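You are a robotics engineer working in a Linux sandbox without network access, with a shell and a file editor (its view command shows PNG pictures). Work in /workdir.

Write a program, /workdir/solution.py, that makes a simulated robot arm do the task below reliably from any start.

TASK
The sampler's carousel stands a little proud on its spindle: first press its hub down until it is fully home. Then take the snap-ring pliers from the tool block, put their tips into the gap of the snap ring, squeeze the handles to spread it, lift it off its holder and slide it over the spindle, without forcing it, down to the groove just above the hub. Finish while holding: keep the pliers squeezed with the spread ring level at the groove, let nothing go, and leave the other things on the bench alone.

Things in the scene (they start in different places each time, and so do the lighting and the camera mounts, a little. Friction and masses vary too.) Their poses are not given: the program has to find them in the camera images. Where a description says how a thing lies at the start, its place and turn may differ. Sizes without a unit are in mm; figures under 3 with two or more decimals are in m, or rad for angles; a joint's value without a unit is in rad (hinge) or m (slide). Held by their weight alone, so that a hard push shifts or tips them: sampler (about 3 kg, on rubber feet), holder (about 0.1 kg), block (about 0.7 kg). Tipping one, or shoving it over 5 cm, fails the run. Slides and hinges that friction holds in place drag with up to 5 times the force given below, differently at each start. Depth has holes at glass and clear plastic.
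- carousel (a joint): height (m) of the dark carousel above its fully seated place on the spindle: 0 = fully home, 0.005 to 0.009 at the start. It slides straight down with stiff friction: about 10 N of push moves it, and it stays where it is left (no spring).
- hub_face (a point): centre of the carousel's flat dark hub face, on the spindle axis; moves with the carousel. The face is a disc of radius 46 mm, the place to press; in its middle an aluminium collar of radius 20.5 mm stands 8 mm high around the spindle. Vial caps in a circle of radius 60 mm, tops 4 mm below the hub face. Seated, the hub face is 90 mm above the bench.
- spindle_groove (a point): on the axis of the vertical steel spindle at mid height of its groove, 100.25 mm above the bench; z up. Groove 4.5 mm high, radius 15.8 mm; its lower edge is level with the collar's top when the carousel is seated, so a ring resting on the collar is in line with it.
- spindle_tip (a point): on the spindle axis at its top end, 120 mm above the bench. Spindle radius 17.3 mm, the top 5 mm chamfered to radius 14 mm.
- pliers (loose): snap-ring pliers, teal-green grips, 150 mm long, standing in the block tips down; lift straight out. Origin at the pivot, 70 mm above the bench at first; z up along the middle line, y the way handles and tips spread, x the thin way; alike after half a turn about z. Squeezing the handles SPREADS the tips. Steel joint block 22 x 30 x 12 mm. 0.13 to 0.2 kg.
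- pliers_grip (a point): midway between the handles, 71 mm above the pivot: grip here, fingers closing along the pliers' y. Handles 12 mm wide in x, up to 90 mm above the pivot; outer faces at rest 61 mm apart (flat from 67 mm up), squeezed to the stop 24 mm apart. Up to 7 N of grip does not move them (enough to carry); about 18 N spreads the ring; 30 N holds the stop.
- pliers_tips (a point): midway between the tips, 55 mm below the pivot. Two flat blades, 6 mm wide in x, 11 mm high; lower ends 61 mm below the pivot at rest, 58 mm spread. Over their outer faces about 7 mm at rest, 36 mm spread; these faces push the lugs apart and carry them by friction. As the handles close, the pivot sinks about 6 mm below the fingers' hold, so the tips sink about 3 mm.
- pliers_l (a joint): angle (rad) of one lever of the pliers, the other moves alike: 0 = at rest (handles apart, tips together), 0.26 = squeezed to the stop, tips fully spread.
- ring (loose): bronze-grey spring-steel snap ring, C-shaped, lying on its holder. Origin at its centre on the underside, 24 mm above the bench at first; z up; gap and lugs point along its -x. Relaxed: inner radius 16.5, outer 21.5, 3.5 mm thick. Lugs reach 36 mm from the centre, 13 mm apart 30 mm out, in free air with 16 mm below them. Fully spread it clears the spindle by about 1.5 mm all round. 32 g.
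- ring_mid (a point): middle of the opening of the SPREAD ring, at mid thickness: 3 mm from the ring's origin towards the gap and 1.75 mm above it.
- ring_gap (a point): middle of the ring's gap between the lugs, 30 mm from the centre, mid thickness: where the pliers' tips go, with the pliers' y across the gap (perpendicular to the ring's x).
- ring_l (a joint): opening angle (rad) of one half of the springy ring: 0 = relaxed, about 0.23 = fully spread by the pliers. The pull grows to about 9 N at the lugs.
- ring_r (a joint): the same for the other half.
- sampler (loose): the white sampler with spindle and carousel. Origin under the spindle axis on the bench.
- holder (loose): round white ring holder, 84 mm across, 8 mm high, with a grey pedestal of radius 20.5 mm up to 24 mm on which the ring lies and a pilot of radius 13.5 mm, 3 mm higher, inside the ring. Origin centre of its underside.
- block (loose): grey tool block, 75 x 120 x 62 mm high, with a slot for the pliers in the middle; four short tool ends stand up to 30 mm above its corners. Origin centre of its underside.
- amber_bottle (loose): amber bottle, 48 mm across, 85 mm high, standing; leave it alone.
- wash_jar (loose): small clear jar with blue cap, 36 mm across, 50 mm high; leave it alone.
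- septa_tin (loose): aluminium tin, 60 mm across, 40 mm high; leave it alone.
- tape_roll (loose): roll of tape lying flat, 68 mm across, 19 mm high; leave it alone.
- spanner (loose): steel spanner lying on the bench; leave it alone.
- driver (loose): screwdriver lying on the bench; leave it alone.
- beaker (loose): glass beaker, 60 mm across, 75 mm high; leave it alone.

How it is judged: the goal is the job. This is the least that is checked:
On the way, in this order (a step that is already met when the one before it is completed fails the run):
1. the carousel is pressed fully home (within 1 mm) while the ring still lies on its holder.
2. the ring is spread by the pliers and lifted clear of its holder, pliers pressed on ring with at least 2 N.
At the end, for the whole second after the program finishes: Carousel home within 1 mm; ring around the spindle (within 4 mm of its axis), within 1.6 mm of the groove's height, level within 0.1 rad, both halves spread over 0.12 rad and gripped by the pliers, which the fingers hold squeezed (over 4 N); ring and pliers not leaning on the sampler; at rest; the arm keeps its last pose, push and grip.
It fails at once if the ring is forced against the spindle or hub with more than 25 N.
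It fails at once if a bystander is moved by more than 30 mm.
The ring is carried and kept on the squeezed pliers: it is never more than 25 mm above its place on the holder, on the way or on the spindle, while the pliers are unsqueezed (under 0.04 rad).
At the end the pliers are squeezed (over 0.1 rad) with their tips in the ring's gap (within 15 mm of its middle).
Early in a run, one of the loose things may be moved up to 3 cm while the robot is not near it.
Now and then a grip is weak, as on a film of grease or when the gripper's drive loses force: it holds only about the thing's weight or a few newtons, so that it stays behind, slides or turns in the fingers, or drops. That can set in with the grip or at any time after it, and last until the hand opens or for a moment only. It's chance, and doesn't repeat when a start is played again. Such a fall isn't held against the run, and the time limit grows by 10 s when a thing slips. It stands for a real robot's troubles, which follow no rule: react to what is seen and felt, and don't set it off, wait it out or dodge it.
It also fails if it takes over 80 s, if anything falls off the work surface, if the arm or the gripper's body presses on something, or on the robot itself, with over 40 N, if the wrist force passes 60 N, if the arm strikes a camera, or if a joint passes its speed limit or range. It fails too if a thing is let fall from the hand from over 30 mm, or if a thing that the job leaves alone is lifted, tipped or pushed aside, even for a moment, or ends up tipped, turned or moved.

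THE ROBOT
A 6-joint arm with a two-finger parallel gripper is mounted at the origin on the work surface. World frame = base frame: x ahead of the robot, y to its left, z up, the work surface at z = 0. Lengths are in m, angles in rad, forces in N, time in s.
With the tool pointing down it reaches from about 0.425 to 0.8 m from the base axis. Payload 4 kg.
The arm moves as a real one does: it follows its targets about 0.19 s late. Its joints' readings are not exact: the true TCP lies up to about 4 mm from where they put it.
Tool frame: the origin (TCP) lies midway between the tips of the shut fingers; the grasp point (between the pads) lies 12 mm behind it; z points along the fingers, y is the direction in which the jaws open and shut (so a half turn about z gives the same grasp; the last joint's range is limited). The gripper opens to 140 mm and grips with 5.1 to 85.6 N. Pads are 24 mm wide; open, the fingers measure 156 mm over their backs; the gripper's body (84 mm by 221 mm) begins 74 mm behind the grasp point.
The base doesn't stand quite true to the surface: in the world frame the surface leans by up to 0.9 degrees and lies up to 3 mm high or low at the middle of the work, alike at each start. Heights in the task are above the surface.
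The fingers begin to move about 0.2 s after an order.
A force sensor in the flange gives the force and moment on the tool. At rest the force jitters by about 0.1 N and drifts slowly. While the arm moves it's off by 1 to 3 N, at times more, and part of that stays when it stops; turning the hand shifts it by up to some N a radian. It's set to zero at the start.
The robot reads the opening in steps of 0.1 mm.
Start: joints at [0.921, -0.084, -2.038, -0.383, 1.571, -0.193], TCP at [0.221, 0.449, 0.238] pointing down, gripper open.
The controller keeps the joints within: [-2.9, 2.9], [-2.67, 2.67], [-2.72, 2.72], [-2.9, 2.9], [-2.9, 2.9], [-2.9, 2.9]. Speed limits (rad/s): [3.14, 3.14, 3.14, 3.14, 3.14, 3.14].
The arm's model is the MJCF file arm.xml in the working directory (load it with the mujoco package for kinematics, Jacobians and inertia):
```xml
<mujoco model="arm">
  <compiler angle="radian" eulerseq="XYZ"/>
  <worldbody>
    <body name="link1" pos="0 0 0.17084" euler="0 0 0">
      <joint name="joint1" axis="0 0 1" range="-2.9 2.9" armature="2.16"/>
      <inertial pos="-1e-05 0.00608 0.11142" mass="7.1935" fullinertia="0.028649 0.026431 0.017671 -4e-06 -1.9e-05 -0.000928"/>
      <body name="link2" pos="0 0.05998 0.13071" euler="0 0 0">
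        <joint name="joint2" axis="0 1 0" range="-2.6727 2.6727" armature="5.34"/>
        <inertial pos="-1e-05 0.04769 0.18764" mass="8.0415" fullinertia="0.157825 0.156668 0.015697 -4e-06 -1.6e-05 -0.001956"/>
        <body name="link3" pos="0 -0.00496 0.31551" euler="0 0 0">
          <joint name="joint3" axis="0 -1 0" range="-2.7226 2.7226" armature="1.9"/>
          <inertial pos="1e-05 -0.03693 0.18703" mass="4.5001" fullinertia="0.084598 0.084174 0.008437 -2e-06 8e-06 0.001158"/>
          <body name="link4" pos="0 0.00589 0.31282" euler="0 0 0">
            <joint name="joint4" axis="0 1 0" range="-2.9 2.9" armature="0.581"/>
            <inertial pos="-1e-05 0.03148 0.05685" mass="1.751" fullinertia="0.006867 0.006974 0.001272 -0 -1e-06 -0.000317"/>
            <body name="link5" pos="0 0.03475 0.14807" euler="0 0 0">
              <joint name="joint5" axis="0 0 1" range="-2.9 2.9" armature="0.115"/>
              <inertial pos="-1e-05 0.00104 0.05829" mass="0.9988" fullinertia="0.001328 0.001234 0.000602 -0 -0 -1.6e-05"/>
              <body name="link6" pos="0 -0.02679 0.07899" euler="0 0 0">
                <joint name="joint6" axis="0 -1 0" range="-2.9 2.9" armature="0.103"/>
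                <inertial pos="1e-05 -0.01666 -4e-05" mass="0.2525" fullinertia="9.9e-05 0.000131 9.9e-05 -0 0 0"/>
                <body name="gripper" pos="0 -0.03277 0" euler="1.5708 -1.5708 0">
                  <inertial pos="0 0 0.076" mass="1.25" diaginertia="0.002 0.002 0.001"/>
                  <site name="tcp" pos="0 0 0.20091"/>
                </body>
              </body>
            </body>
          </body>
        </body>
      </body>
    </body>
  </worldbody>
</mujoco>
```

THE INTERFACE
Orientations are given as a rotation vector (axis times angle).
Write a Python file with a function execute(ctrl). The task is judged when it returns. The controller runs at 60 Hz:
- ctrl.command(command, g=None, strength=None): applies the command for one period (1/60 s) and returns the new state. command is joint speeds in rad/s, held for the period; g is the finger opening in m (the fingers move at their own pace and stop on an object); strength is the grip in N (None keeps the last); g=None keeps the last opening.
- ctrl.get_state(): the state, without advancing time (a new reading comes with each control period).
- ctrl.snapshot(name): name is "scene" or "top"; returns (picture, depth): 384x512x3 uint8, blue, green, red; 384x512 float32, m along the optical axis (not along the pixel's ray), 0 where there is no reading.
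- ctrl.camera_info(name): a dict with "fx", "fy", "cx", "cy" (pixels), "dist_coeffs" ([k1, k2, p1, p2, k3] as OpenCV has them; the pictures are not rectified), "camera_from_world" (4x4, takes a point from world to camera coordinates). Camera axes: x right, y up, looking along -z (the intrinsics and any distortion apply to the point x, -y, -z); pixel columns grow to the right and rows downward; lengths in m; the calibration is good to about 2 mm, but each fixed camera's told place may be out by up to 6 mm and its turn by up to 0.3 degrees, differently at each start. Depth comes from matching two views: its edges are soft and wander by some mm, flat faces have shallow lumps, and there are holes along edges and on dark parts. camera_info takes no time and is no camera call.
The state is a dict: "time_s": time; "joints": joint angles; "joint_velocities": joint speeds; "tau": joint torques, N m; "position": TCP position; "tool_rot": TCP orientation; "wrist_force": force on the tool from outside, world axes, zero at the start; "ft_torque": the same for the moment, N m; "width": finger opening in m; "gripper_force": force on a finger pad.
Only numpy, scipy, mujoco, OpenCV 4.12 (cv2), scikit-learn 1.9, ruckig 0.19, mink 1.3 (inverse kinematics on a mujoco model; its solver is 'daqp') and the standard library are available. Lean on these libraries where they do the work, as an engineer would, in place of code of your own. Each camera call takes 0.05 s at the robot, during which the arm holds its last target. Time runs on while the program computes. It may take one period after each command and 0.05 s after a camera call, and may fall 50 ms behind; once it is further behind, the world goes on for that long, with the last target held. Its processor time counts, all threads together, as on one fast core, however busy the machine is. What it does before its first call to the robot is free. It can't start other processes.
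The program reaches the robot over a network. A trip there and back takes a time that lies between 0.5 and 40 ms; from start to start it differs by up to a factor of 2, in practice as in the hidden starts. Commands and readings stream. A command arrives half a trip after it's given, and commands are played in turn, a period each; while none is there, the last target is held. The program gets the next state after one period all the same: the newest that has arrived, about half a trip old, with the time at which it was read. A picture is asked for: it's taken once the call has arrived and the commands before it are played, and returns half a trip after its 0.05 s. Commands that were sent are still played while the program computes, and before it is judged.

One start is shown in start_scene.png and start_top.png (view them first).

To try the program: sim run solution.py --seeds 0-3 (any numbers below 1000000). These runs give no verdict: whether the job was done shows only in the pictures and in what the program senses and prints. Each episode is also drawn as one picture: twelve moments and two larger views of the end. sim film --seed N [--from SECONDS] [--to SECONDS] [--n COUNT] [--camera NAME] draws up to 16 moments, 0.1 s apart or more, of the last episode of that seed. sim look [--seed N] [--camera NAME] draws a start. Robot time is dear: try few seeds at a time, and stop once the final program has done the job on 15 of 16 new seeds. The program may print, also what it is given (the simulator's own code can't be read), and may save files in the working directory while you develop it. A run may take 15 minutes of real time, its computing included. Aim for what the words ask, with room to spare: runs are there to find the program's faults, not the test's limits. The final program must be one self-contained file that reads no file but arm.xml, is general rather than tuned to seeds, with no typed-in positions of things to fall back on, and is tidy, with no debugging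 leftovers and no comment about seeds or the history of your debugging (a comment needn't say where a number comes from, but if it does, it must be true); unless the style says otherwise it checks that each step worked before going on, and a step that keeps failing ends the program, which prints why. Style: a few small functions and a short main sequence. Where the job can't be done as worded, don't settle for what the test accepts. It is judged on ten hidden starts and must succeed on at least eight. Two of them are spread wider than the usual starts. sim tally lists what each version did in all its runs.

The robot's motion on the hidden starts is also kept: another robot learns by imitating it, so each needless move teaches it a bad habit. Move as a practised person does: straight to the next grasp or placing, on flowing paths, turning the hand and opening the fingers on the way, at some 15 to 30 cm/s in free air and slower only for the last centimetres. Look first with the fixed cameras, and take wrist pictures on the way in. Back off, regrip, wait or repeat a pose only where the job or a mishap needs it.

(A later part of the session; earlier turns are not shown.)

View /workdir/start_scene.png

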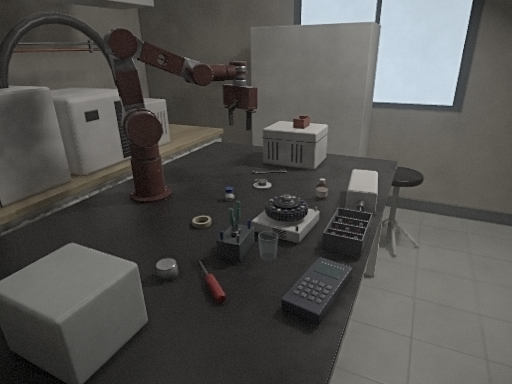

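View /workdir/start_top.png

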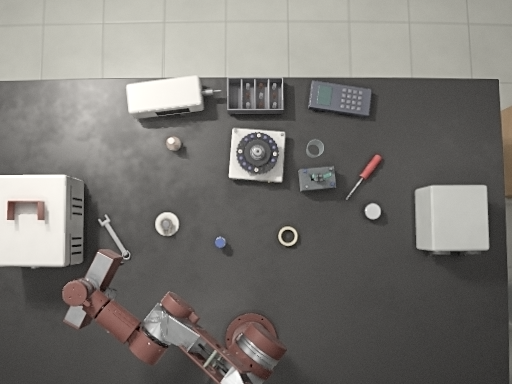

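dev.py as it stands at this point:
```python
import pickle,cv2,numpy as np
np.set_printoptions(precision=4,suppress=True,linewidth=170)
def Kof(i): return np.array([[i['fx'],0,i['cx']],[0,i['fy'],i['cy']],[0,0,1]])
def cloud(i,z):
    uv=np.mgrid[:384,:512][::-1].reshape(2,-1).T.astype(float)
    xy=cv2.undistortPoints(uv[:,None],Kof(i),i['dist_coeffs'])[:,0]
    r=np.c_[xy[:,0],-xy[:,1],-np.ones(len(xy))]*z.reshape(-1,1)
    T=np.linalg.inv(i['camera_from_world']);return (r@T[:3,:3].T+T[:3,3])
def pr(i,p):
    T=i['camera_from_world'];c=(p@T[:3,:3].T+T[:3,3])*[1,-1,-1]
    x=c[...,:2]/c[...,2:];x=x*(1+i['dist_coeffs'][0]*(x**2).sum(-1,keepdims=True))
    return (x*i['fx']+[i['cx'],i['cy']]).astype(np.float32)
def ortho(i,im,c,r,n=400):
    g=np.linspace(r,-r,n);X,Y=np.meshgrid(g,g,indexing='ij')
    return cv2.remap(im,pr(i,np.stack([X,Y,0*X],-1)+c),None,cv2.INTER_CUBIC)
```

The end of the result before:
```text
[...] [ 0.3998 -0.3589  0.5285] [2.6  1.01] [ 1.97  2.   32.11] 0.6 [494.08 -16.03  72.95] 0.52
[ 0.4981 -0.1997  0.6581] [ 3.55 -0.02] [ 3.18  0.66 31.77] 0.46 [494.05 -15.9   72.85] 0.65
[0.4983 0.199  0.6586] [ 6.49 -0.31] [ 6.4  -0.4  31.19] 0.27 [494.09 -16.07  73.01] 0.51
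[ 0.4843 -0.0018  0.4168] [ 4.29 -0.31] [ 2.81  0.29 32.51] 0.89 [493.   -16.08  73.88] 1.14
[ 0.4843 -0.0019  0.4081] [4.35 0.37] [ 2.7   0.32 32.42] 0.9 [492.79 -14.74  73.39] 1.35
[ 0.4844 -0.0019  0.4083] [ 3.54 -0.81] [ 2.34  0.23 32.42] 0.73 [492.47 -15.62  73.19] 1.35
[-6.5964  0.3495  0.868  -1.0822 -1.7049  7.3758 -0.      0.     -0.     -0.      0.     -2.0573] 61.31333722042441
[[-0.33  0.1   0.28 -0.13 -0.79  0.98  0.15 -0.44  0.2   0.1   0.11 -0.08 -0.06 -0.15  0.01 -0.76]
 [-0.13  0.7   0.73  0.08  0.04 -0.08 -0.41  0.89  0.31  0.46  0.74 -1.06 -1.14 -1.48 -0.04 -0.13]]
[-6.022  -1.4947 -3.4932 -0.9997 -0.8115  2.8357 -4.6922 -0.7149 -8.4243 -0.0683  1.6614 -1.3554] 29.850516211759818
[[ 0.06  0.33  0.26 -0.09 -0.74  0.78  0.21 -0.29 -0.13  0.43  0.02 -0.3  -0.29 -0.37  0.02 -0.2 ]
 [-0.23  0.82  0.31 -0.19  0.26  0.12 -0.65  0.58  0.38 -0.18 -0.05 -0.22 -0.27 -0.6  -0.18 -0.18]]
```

```bash
cd /workdir; cat > solution.py <<'E'
"""Seat a sampler's carousel, then fit a snap ring over its spindle with spreading pliers."""
import cv2
import mujoco
import numpy as np
from scipy.optimize import least_squares
from scipy.spatial.transform import Rotation

DT = 1 / 60
UP = np.array([0.0, 0.0, 1.0])
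START_JOINTS = [0.921, -0.084, -2.038, -0.383, 1.571, -0.193]

# Measured on this robot: the bench as z = a x + b y + c, and the arm's two red discs.
BENCH_PLANE = np.array([-0.0011, -0.0093, 0.0])
FLANGE_RADIUS, CAP_RADIUS, CAP_BEHIND_TCP = 0.0903, 0.032, 0.303


class Failure(Exception):
    """A step did not work."""


def heading(angle):
    return np.stack([np.cos(angle), np.sin(angle), np.zeros_like(angle)], -1)


def on_bench(place, height=0.0):
    return np.array([place[0], place[1], BENCH_PLANE @ [place[0], place[1], 1] + height])


class Camera:
    """A fixed camera and its latest picture."""

    def __init__(self, ctrl, name):
        info = ctrl.camera_info(name)
        self.ctrl, self.name, self.sightings = ctrl, name, []
        self.matrix = np.array([[info["fx"], 0, info["cx"]], [0, info["fy"], info["cy"]], [0, 0, 1]])
        self.distortion = np.asarray(info["dist_coeffs"], float)
        self.told = self.pose = np.linalg.inv(info["camera_from_world"]) @ np.diag([1, -1, -1, 1])
        pixels = np.mgrid[:512, :384].T.reshape(-1, 1, 2).astype(np.float32)
        rays = cv2.undistortPoints(pixels, self.matrix, self.distortion)
        self.rays = cv2.convertPointsToHomogeneous(rays).reshape(384, 512, 3)

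    def look(self):
        picture, self.depth = self.ctrl.snapshot(self.name)
        self.blue, self.green, self.red = cv2.split(picture.astype(np.float32))
        self.grey = (self.blue + self.green + self.red) / 3
        self.cloud = cv2.transform(self.rays * self.depth[..., None], self.pose[:3])
        self.height = cv2.transform(self.cloud, np.r_[-BENCH_PLANE[:2], 1, -BENCH_PLANE[2]][None])
        self.height[self.depth == 0] = 0
        self.hidden = cv2.dilate(np.float32(self.height > 0.18), np.ones((7, 7)))

    def project(self, points):
        local = (points - self.pose[:3, 3]) @ self.pose[:3, :3]
        pixels = cv2.projectPoints(local.reshape(-1, 3), np.zeros(3), np.zeros(3), self.matrix, self.distortion)[0]
        return pixels.reshape(points.shape[:-1] + (2,))

    def sample(self, image, points):
        return cv2.remap(image, self.project(points).astype(np.float32), None, cv2.INTER_CUBIC)

    def place(self, column, row, height):
        """The point seen at a pixel, given its height above the bench."""
        ray = self.pose[:3, :3] @ self.rays[row, column]
        return on_bench(self.pose[:3, 3] + ray * (height - self.pose[2, 3]) / ray[2], height)


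def find_edges(camera, image, points, normals, reach, either_way=False):
    """Where the image falls most steeply along each normal, and which of these are in plain view."""
    offsets = np.linspace(-reach, reach, 33)
    lines = points[:, None] + normals[:, None] * offsets[:, None]
    fall = -np.gradient(camera.sample(image, lines), axis=1)
    fall = abs(fall) if either_way else fall
    weight = np.maximum(fall - 0.6 * fall.max(1, keepdims=True), 1e-9)
    edges = points + normals * (weight @ offsets / weight.sum(1))[:, None]
    return edges, camera.sample(camera.hidden, edges[None])[0] < 0.5


def fit_disc(camera, image, centre, radius, name, facing=0.0, half_arc=np.pi, reach=0.008):
    """Centre of a level disc that is brighter than its surroundings, from an arc of its rim."""
    normals = heading(facing + np.linspace(-half_arc, half_arc, 72))
    for span in (reach, 0.005):
        rim, seen = find_edges(camera, image, centre + radius * normals, normals, span)
        rim = 1000 * rim[seen | (centre[2] > 0.18), :2]
        if len(rim) < 12:
            raise Failure(f"the {name} is hidden")
        fit = least_squares(lambda c: np.r_[np.linalg.norm(rim - c[:2], axis=1) - c[2], [c[2] - 1000 * radius] * 3],
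                            1000 * np.r_[centre[:2], radius], loss="cauchy", f_scale=0.8, xtol=1e-5)
        centre = np.r_[fit.x[:2] / 1000, centre[2]]
    camera.dbg = (fit.x[2], np.median(abs(fit.fun)), len(rim))
    if np.median(abs(fit.fun)) > 1.3:
        raise Failure(f"the {name} is not recognised")
    return centre


def best_place(camera, score, height):
    """The place within the arm's reach where a score image peaks."""
    x, y = camera.cloud[..., 0], camera.cloud[..., 1]
    reachable = cv2.dilate(np.uint8((x > 0.25) & (x * x + y * y < 0.82 ** 2)), np.ones((3, 3)))
    return camera.place(*cv2.minMaxLoc(score, reachable)[3], height)


def rim_score(camera, image, radius, band, height):
    """How much brighter the image is just inside a circle about each pixel than just outside."""
    distance = np.hypot(*np.mgrid[-28:29, -28:29]) * (camera.pose[2, 3] - height) / camera.matrix[0, 0]
    inner, outer = (abs(distance - radius - side * band / 2) < band / 2 for side in (-1, 1))
    return cv2.filter2D(image, -1, inner / inner.sum() - outer / outer.sum())


def find_spindle(top):
    raised = np.float32((top.height > 0.065) & (top.height < 0.11))
    score = rim_score(top, np.where(top.hidden > 0, np.float32(0.5), raised), 0.073, 0.018, 0.08)
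    return on_bench(fit_disc(top, -top.grey, best_place(top, score, 0.075), 0.073, "carousel"))


def find_pliers(top):
    """Place and turn of the pliers, which stand in the middle of their block."""
    teal = cv2.blur(top.green - top.red, (3, 3)) * (cv2.blur(top.height * (1 - top.hidden), (9, 9)) > 0.05)
    handle = best_place(top, teal, 0.12)
    block = cv2.morphologyEx(np.uint8((top.height > 0.05) & (top.height < 0.18)), cv2.MORPH_OPEN, np.ones((3, 3)))
    pixel = tuple(top.project(handle))
    contour = max(cv2.findContours(block, cv2.RETR_EXTERNAL, cv2.CHAIN_APPROX_SIMPLE)[0],
                  key=lambda c: cv2.pointPolygonTest(c, pixel, True))
    centre, size, degrees = cv2.minAreaRect(np.float32([top.place(*p, 0.062)[:2] for p in contour[:, 0]]))
    if abs(np.sort(size) - [0.075, 0.12]).max() > 0.015:
        raise Failure("the pliers are not seen in their block")
    centre, yaw = on_bench(centre, 0.062), np.radians(degrees + 90 * (size[0] > size[1]))
    sides, half = np.repeat(np.arange(4) * np.pi / 2, 15), np.repeat([0.0375, 0.06] * 2, 15)
    along = np.tile(np.linspace(-0.85, 0.85, 15), 4) * np.roll(half, 15)
    for reach in (0.008, 0.004):
        normals = heading(yaw + sides)
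        points = centre + normals * half[:, None] + heading(yaw + sides + np.pi / 2) * along[:, None]
        edges, seen = find_edges(top, top.grey, points, normals, reach, either_way=True)
        # A side wall that faces the camera blurs its top edge.
        weight = 1000 * seen * np.where(np.sum(normals * (top.pose[:3, 3] - points), 1) > 0, 0.4, 1)
        fit = least_squares(lambda p: weight * (np.sum((edges - np.r_[p[:2], 0]) * heading(p[2] + sides), 1) - half),
                            np.r_[centre[:2], yaw], loss="cauchy", f_scale=0.8, xtol=1e-5)
        centre, yaw = on_bench(fit.x, 0.062), fit.x[2]
    top.dbg = (*np.sort(size), np.median(abs(fit.fun)))
    return on_bench(centre), (yaw + np.pi / 2) % np.pi - np.pi / 2


def find_ring(top):
    """Place of the ring's holder and the direction from the ring's gap to its centre."""
    low = np.float32(cv2.blur(top.height, (15, 15)) < 0.028)
    rough = best_place(top, rim_score(top, top.grey, 0.042, 0.007, 0.008) * low, 0.006)
    centre = on_bench(fit_disc(top, top.grey, rough, 0.042, "ring holder"), 0.027)
    return on_bench(centre), 0.0
E
cat > v.py <<'E'
from dev import *
from solution import *
import time
class C:
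    def __init__(s,d):s.d=d
    def camera_info(s,n):return s.d[n+'_info']
    def snapshot(s,n):return s.d[n][0]
A=[];B=[];PP=[]
for k in range(24):
  d=pickle.load(open(f'data/s{k}.pkl','rb'));t=[time.process_time()];tk=lambda:t.append(time.process_time());c=Camera(C(d),'top');tk();c.look();tk()
  s=find_spindle(c);d1=c.dbg;tk();p,y=find_pliers(c);d2=c.dbg;tk();h,_=find_ring(c);d3=c.dbg;tk()
  pil=fit_disc(c,c.grey,on_bench(h,.027),.0135,'p',reach=.004)
  # spindle's centre dot
  g=np.linspace(.004,-.004,41);X,Y=np.meshgrid(g,g,indexing='ij');v=c.sample(c.grey,np.stack([X,Y,0*X],-1)+on_bench(s,.12));w=np.maximum(np.percentile(v,30)-v,0)
  print(k,s[:2],np.round(d1[:2],2),np.round([1e3*(w*X).sum()/w.sum(),1e3*(w*Y).sum()/w.sum()],2),p[:2],round(y,2),np.round(d2,3),h[:2],np.round(d3[:2],2),((pil-h)[:2]*1e3).round(2),np.diff(t).round(3) if k==5 else '')
  im=d['top'][0][0];o=ortho(d['top_info'],im,on_bench(p,.062),.08,300)
  P=np.array([a*.0375*heading(y)+b*.06*heading(y+np.pi/2) for a,b in((1,1),(1,-1),(-1,-1),(-1,1))])
  for q in P: cv2.circle(o,tuple((149.5-q[1::-1]/.08*149.5).round().astype(int)),2,(0,0,255),-1)
  A.append(o)
  an=np.radians(np.arange(90,270,.5));pts=on_bench(h,.027)+heading(an)[None]*np.linspace(.012,.042,90)[:,None,None]
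  G=c.sample(c.grey,pts);Ch=c.sample(c.red-c.blue,pts)
  B.append(np.vstack([cv2.normalize(x,None,0,255,cv2.NORM_MINMAX).astype(np.uint8) for x in (G,Ch)]))
cv2.imwrite('a.png',np.vstack([np.hstack(A[i:i+6]) for i in range(0,24,6)]))
cv2.imwrite('b.png',np.vstack([np.hstack(B[i:i+4]) for i in range(0,24,4)]))
E
python v.py
```

View /workdir/a.png

View /workdir/b.png

```text
0 [0.4912 0.0013] [72.99  0.61] [0.3  0.04] [ 0.5436 -0.3399] 0.44 [0.073 0.121 0.281] [0.4209 0.3092] [42.97  0.28] [-0.08  1.01] 
Traceback (most recent call last):
  File "/workdir/v.py", line 11, in <module>
    s=find_spindle(c);d1=c.dbg;tk();p,y=find_pliers(c);d2=c.dbg;tk();h,_=find_ring(c);d3=c.dbg;tk()
                                        ~~~~~~~~~~~^^^
  File "/workdir/solution.py", line 123, in find_pliers
    raise Failure("the pliers are not seen in their block")
solution.Failure: the pliers are not seen in their block
```

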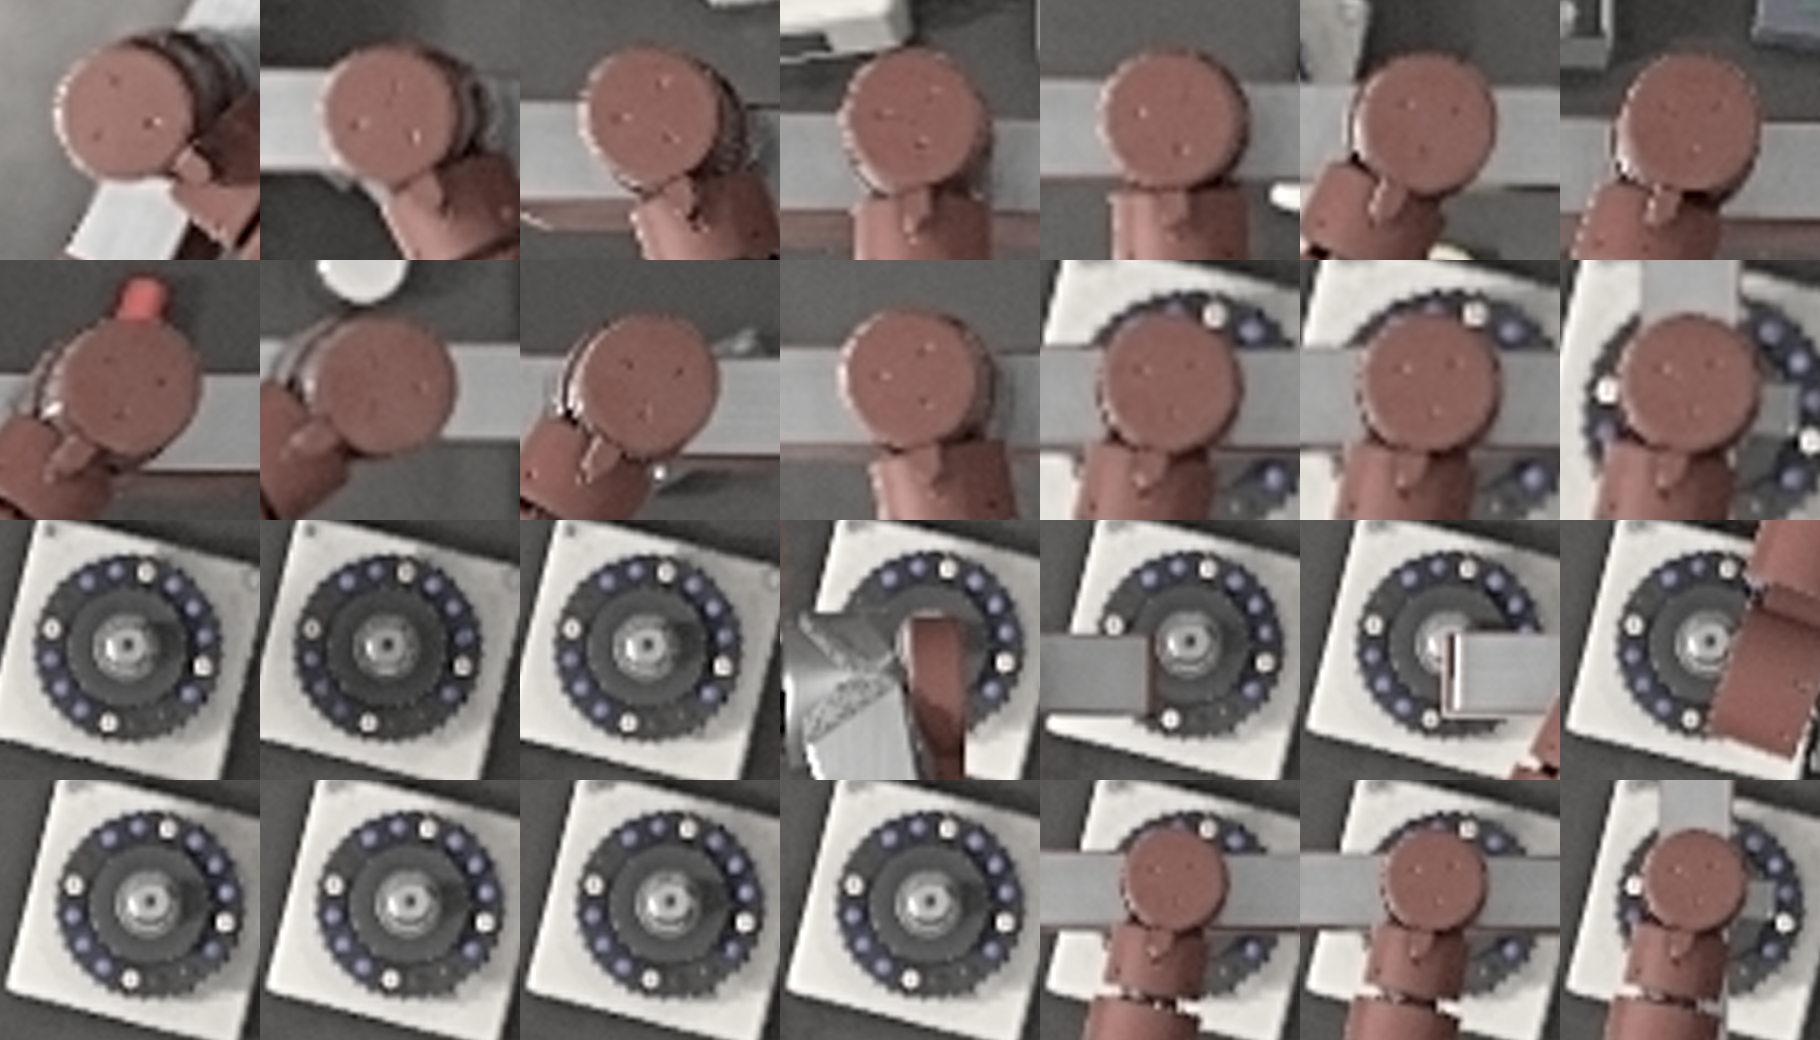

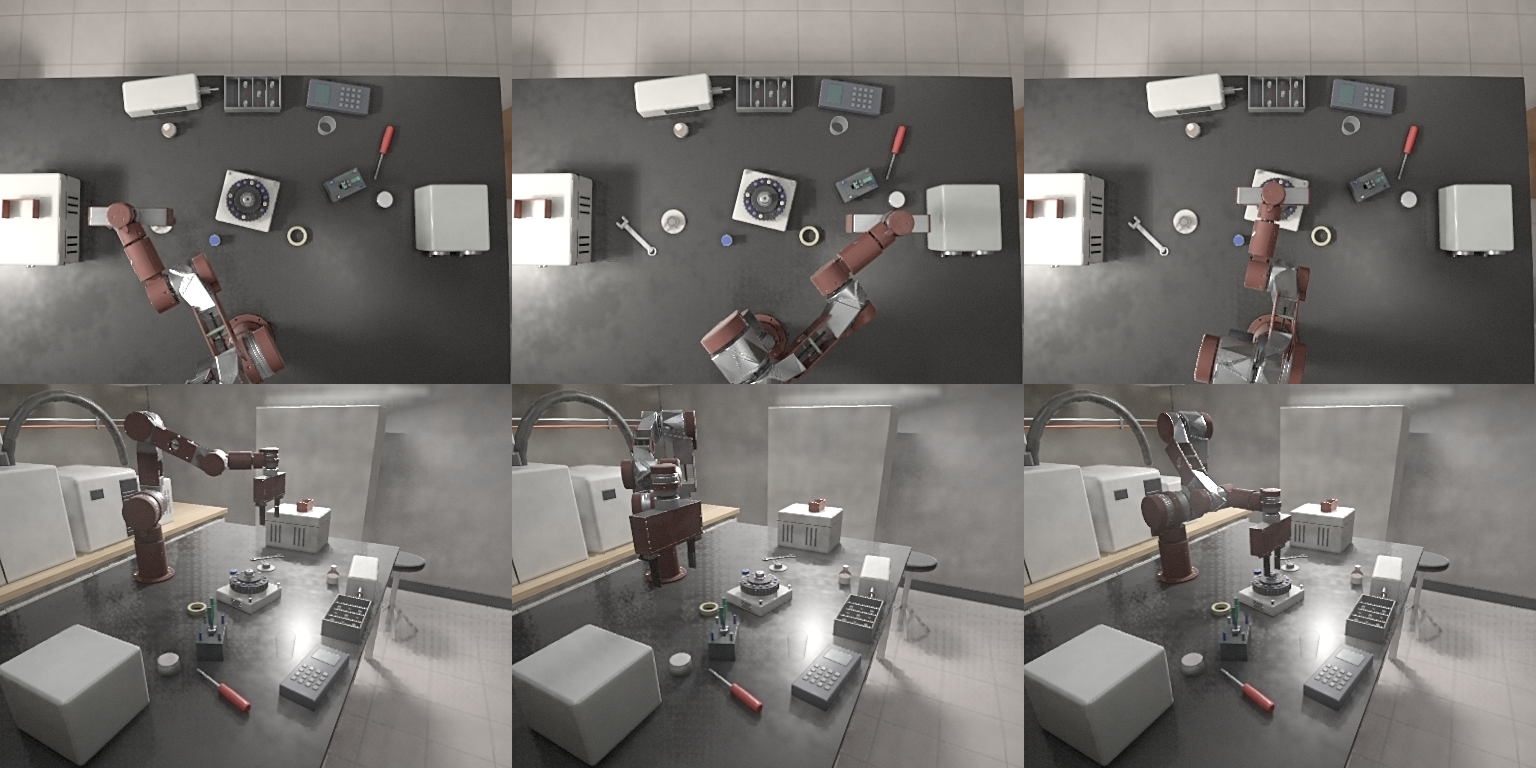

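```bash
cd /workdir; python - <<'E'
s=open('solution.py').read()
a=s.index("    handle = best_place(top, teal");b=s.index("    sides, half =")
s=s[:a]+'''    x, y = np.mgrid[-40:41, -40:41] * 0.003
    grid = on_bench(best_place(top, teal, 0.12), 0.062) + np.dstack([x, y, 0 * x])
    raised = top.sample(np.sign(top.height - 0.042) * (top.depth > 0) * (1 - top.hidden), grid)
    yaws = np.radians(np.arange(-90, 90, 6))
    scores = np.array([cv2.filter2D(raised, -1, np.float32((abs(x * c + y * s) < 0.0375) & (abs(y * c - x * s) < 0.06)),
                                    borderType=cv2.BORDER_CONSTANT) for c, s, _ in heading(yaws)])
    turn, row, column = np.unravel_index(scores.argmax(), scores.shape)
    centre, yaw = grid[row, column], yaws[turn]
'''+s[b:]
s=s.replace("top.dbg = (*np.sort(size), ","top.dbg = (scores.max(), yaw-yaws[turn], ")
s=s.replace("        self.height[self.depth == 0] = 0\n","        self.height -= np.median(self.height[abs(self.height) < 0.02][::16])\n        self.height[self.depth == 0] = 0\n")
open('solution.py','w').write(s)
E
python v.py
```

```text
0 [0.4912 0.0013] [72.99  0.61] [0.3  0.04] [ 0.5436 -0.3398] 0.45 [824.369   0.026   0.311] [0.4209 0.3092] [42.97  0.28] [-0.08  1.01] 
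1 [ 0.446  -0.0183] [73.11  0.54] [ 0.42 -0.27] [ 0.5171 -0.4089] -0.18 [894.92    0.028   0.366] [0.6408 0.276 ] [42.58  0.24] [1.15 0.74] 
2 [ 0.4883 -0.0936] [73.14  0.49] [-0.27  0.79] [ 0.3897 -0.4025] -0.29 [855.952   0.021   0.476] [0.5766 0.296 ] [42.84  0.23] [-0.36  1.17] 
3 [ 0.6174 -0.1368] [73.72  0.58] [-0.66  0.76] [ 0.4266 -0.2354] -0.06 [888.855   0.046   0.306] [0.4863 0.2176] [42.57  0.21] [-0.15  1.58] 
4 [ 0.6305 -0.1153] [73.26  0.61] [-0.4   1.01] [0.5773 0.3625] 0.23 [887.151   0.016   0.23 ] [ 0.4368 -0.3169] [42.6   0.35] [0.52 1.6 ] 
5 [0.6418 0.0609] [73.31  0.6 ] [-0.14 -0.22] [0.389  0.3267] -0.52 [802.465   0.007   0.326] [ 0.4945 -0.2187] [42.6   0.27] [0.41 0.7 ] [0.023 0.003 0.018 0.05  0.019]
6 [ 0.557  -0.0074] [73.24  0.64] [-0.35  0.03] [0.5667 0.3416] -0.02 [877.328  -0.016   0.471] [ 0.4129 -0.3861] [42.84  0.31] [-0.84  1.91] 
7 [0.6179 0.0765] [73.46  0.46] [-0.19  0.41] [ 0.5086 -0.3669] 0.05 [905.685   0.053   0.315] [0.5913 0.3456] [42.6   0.25] [-0.43  1.46] 
8 [0.5334 0.0184] [73.16  0.48] [0.31 0.33] [0.4266 0.3422] -0.06 [803.204  -0.058   0.241] [ 0.3719 -0.362 ] [42.73  0.27] [-0.1   1.21] 
9 [0.5665 0.0364] [73.14  0.51] [-0.43  0.37] [0.4926 0.2252] -0.15 [832.365  -0.046   0.242] [ 0.4871 -0.2794] [42.67  0.25] [-0.33  0.77] 
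10 [0.6836 0.0669] [73.56  0.65] [-0.7   0.39] [ 0.4321 -0.1772] -0.01 [861.764  -0.006   0.532] [0.5537 0.2955] [42.63  0.21] [-0.33  0.96] 
11 [0.4263 0.081 ] [73.01  0.57] [-0.1   0.42] [0.3653 0.386 ] -0.31 [773.837   0.006   0.292] [ 0.4839 -0.391 ] [42.85  0.22] [-0.05  1.86] 
12 [0.6557 0.0455] [73.75  0.61] [-0.37  0.54] [ 0.5766 -0.2407] -0.26 [870.834  -0.046   0.452] [0.5434 0.3937] [42.47  0.27] [1.28 0.05] 
13 [ 0.598  -0.0119] [73.65  0.62] [-0.44  0.16] [ 0.4372 -0.2502] -0.54 [934.236  -0.014   0.334] [0.449  0.2153] [42.65  0.29] [0.29 1.19] 
14 [0.5244 0.0653] [73.3   0.64] [-0.01 -0.06] [0.4961 0.3277] 0.59 [865.644  -0.039   0.206] [ 0.4217 -0.1827] [42.7   0.35] [-0.35  1.72] 
15 [0.4836 0.0799] [73.46  0.59] [0.   0.27] [0.4902 0.399 ] -0.02 [850.52   -0.015   0.259] [ 0.5645 -0.1419] [42.55  0.28] [-0.05  0.77] 
16 [ 0.4779 -0.0939] [73.11  0.55] [-0.21  0.47] [ 0.3782 -0.2948] 0.25 [846.495  -0.064   0.409] [0.5443 0.1744] [42.49  0.25] [0.02 0.87] 
17 [0.6275 0.0596] [73.1  0.5] [0.78 0.27] [0.3438 0.2503] 0.03 [907.842  -0.071   0.328] [ 0.443 -0.425] [42.68  0.23] [-0.58 -0.24] 
18 [0.6167 0.032 ] [73.17  0.56] [-0.45  0.04] [0.5745 0.3259] -0.02 [901.956  -0.023   0.247] [ 0.5995 -0.2167] [42.43  0.23] [0.33 0.49] 
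19 [0.5982 0.1527] [73.12  0.54] [-0.02 -0.46] [0.3651 0.3401] 0.18 [824.772  -0.033   0.288] [ 0.389  -0.3676] [42.77  0.26] [-0.04  1.49] 
20 [0.5245 0.0886] [73.31  0.53] [-0.4   0.65] [0.4584 0.3828] 0.43 [888.228   0.014   0.28 ] [ 0.4384 -0.3045] [42.8  0.3] [-0.78  1.24] 
21 [ 0.4924 -0.0602] [73.69  0.6 ] [-0.58  0.13] [0.5445 0.4041] -0.16 [895.614  -0.051   0.411] [ 0.4255 -0.3761] [42.76  0.25] [-0.27  2.09] 
22 [0.6042 0.0485] [73.55  0.54] [-0.12 -0.08] [0.4159 0.2875] 0.31 [830.458  -0.001   0.307] [ 0.4481 -0.3048] [42.74  0.28] [-0.98  1.25] 
23 [0.5943 0.0812] [73.37  0.55] [-0.39  0.4 ] [ 0.4757 -0.2162] -0.02 [894.506  -0.017   0.438] [0.5328 0.2839] [42.59  0.17] [-0.51  1.07]
```

View /workdir/a.png

View /workdir/b.png

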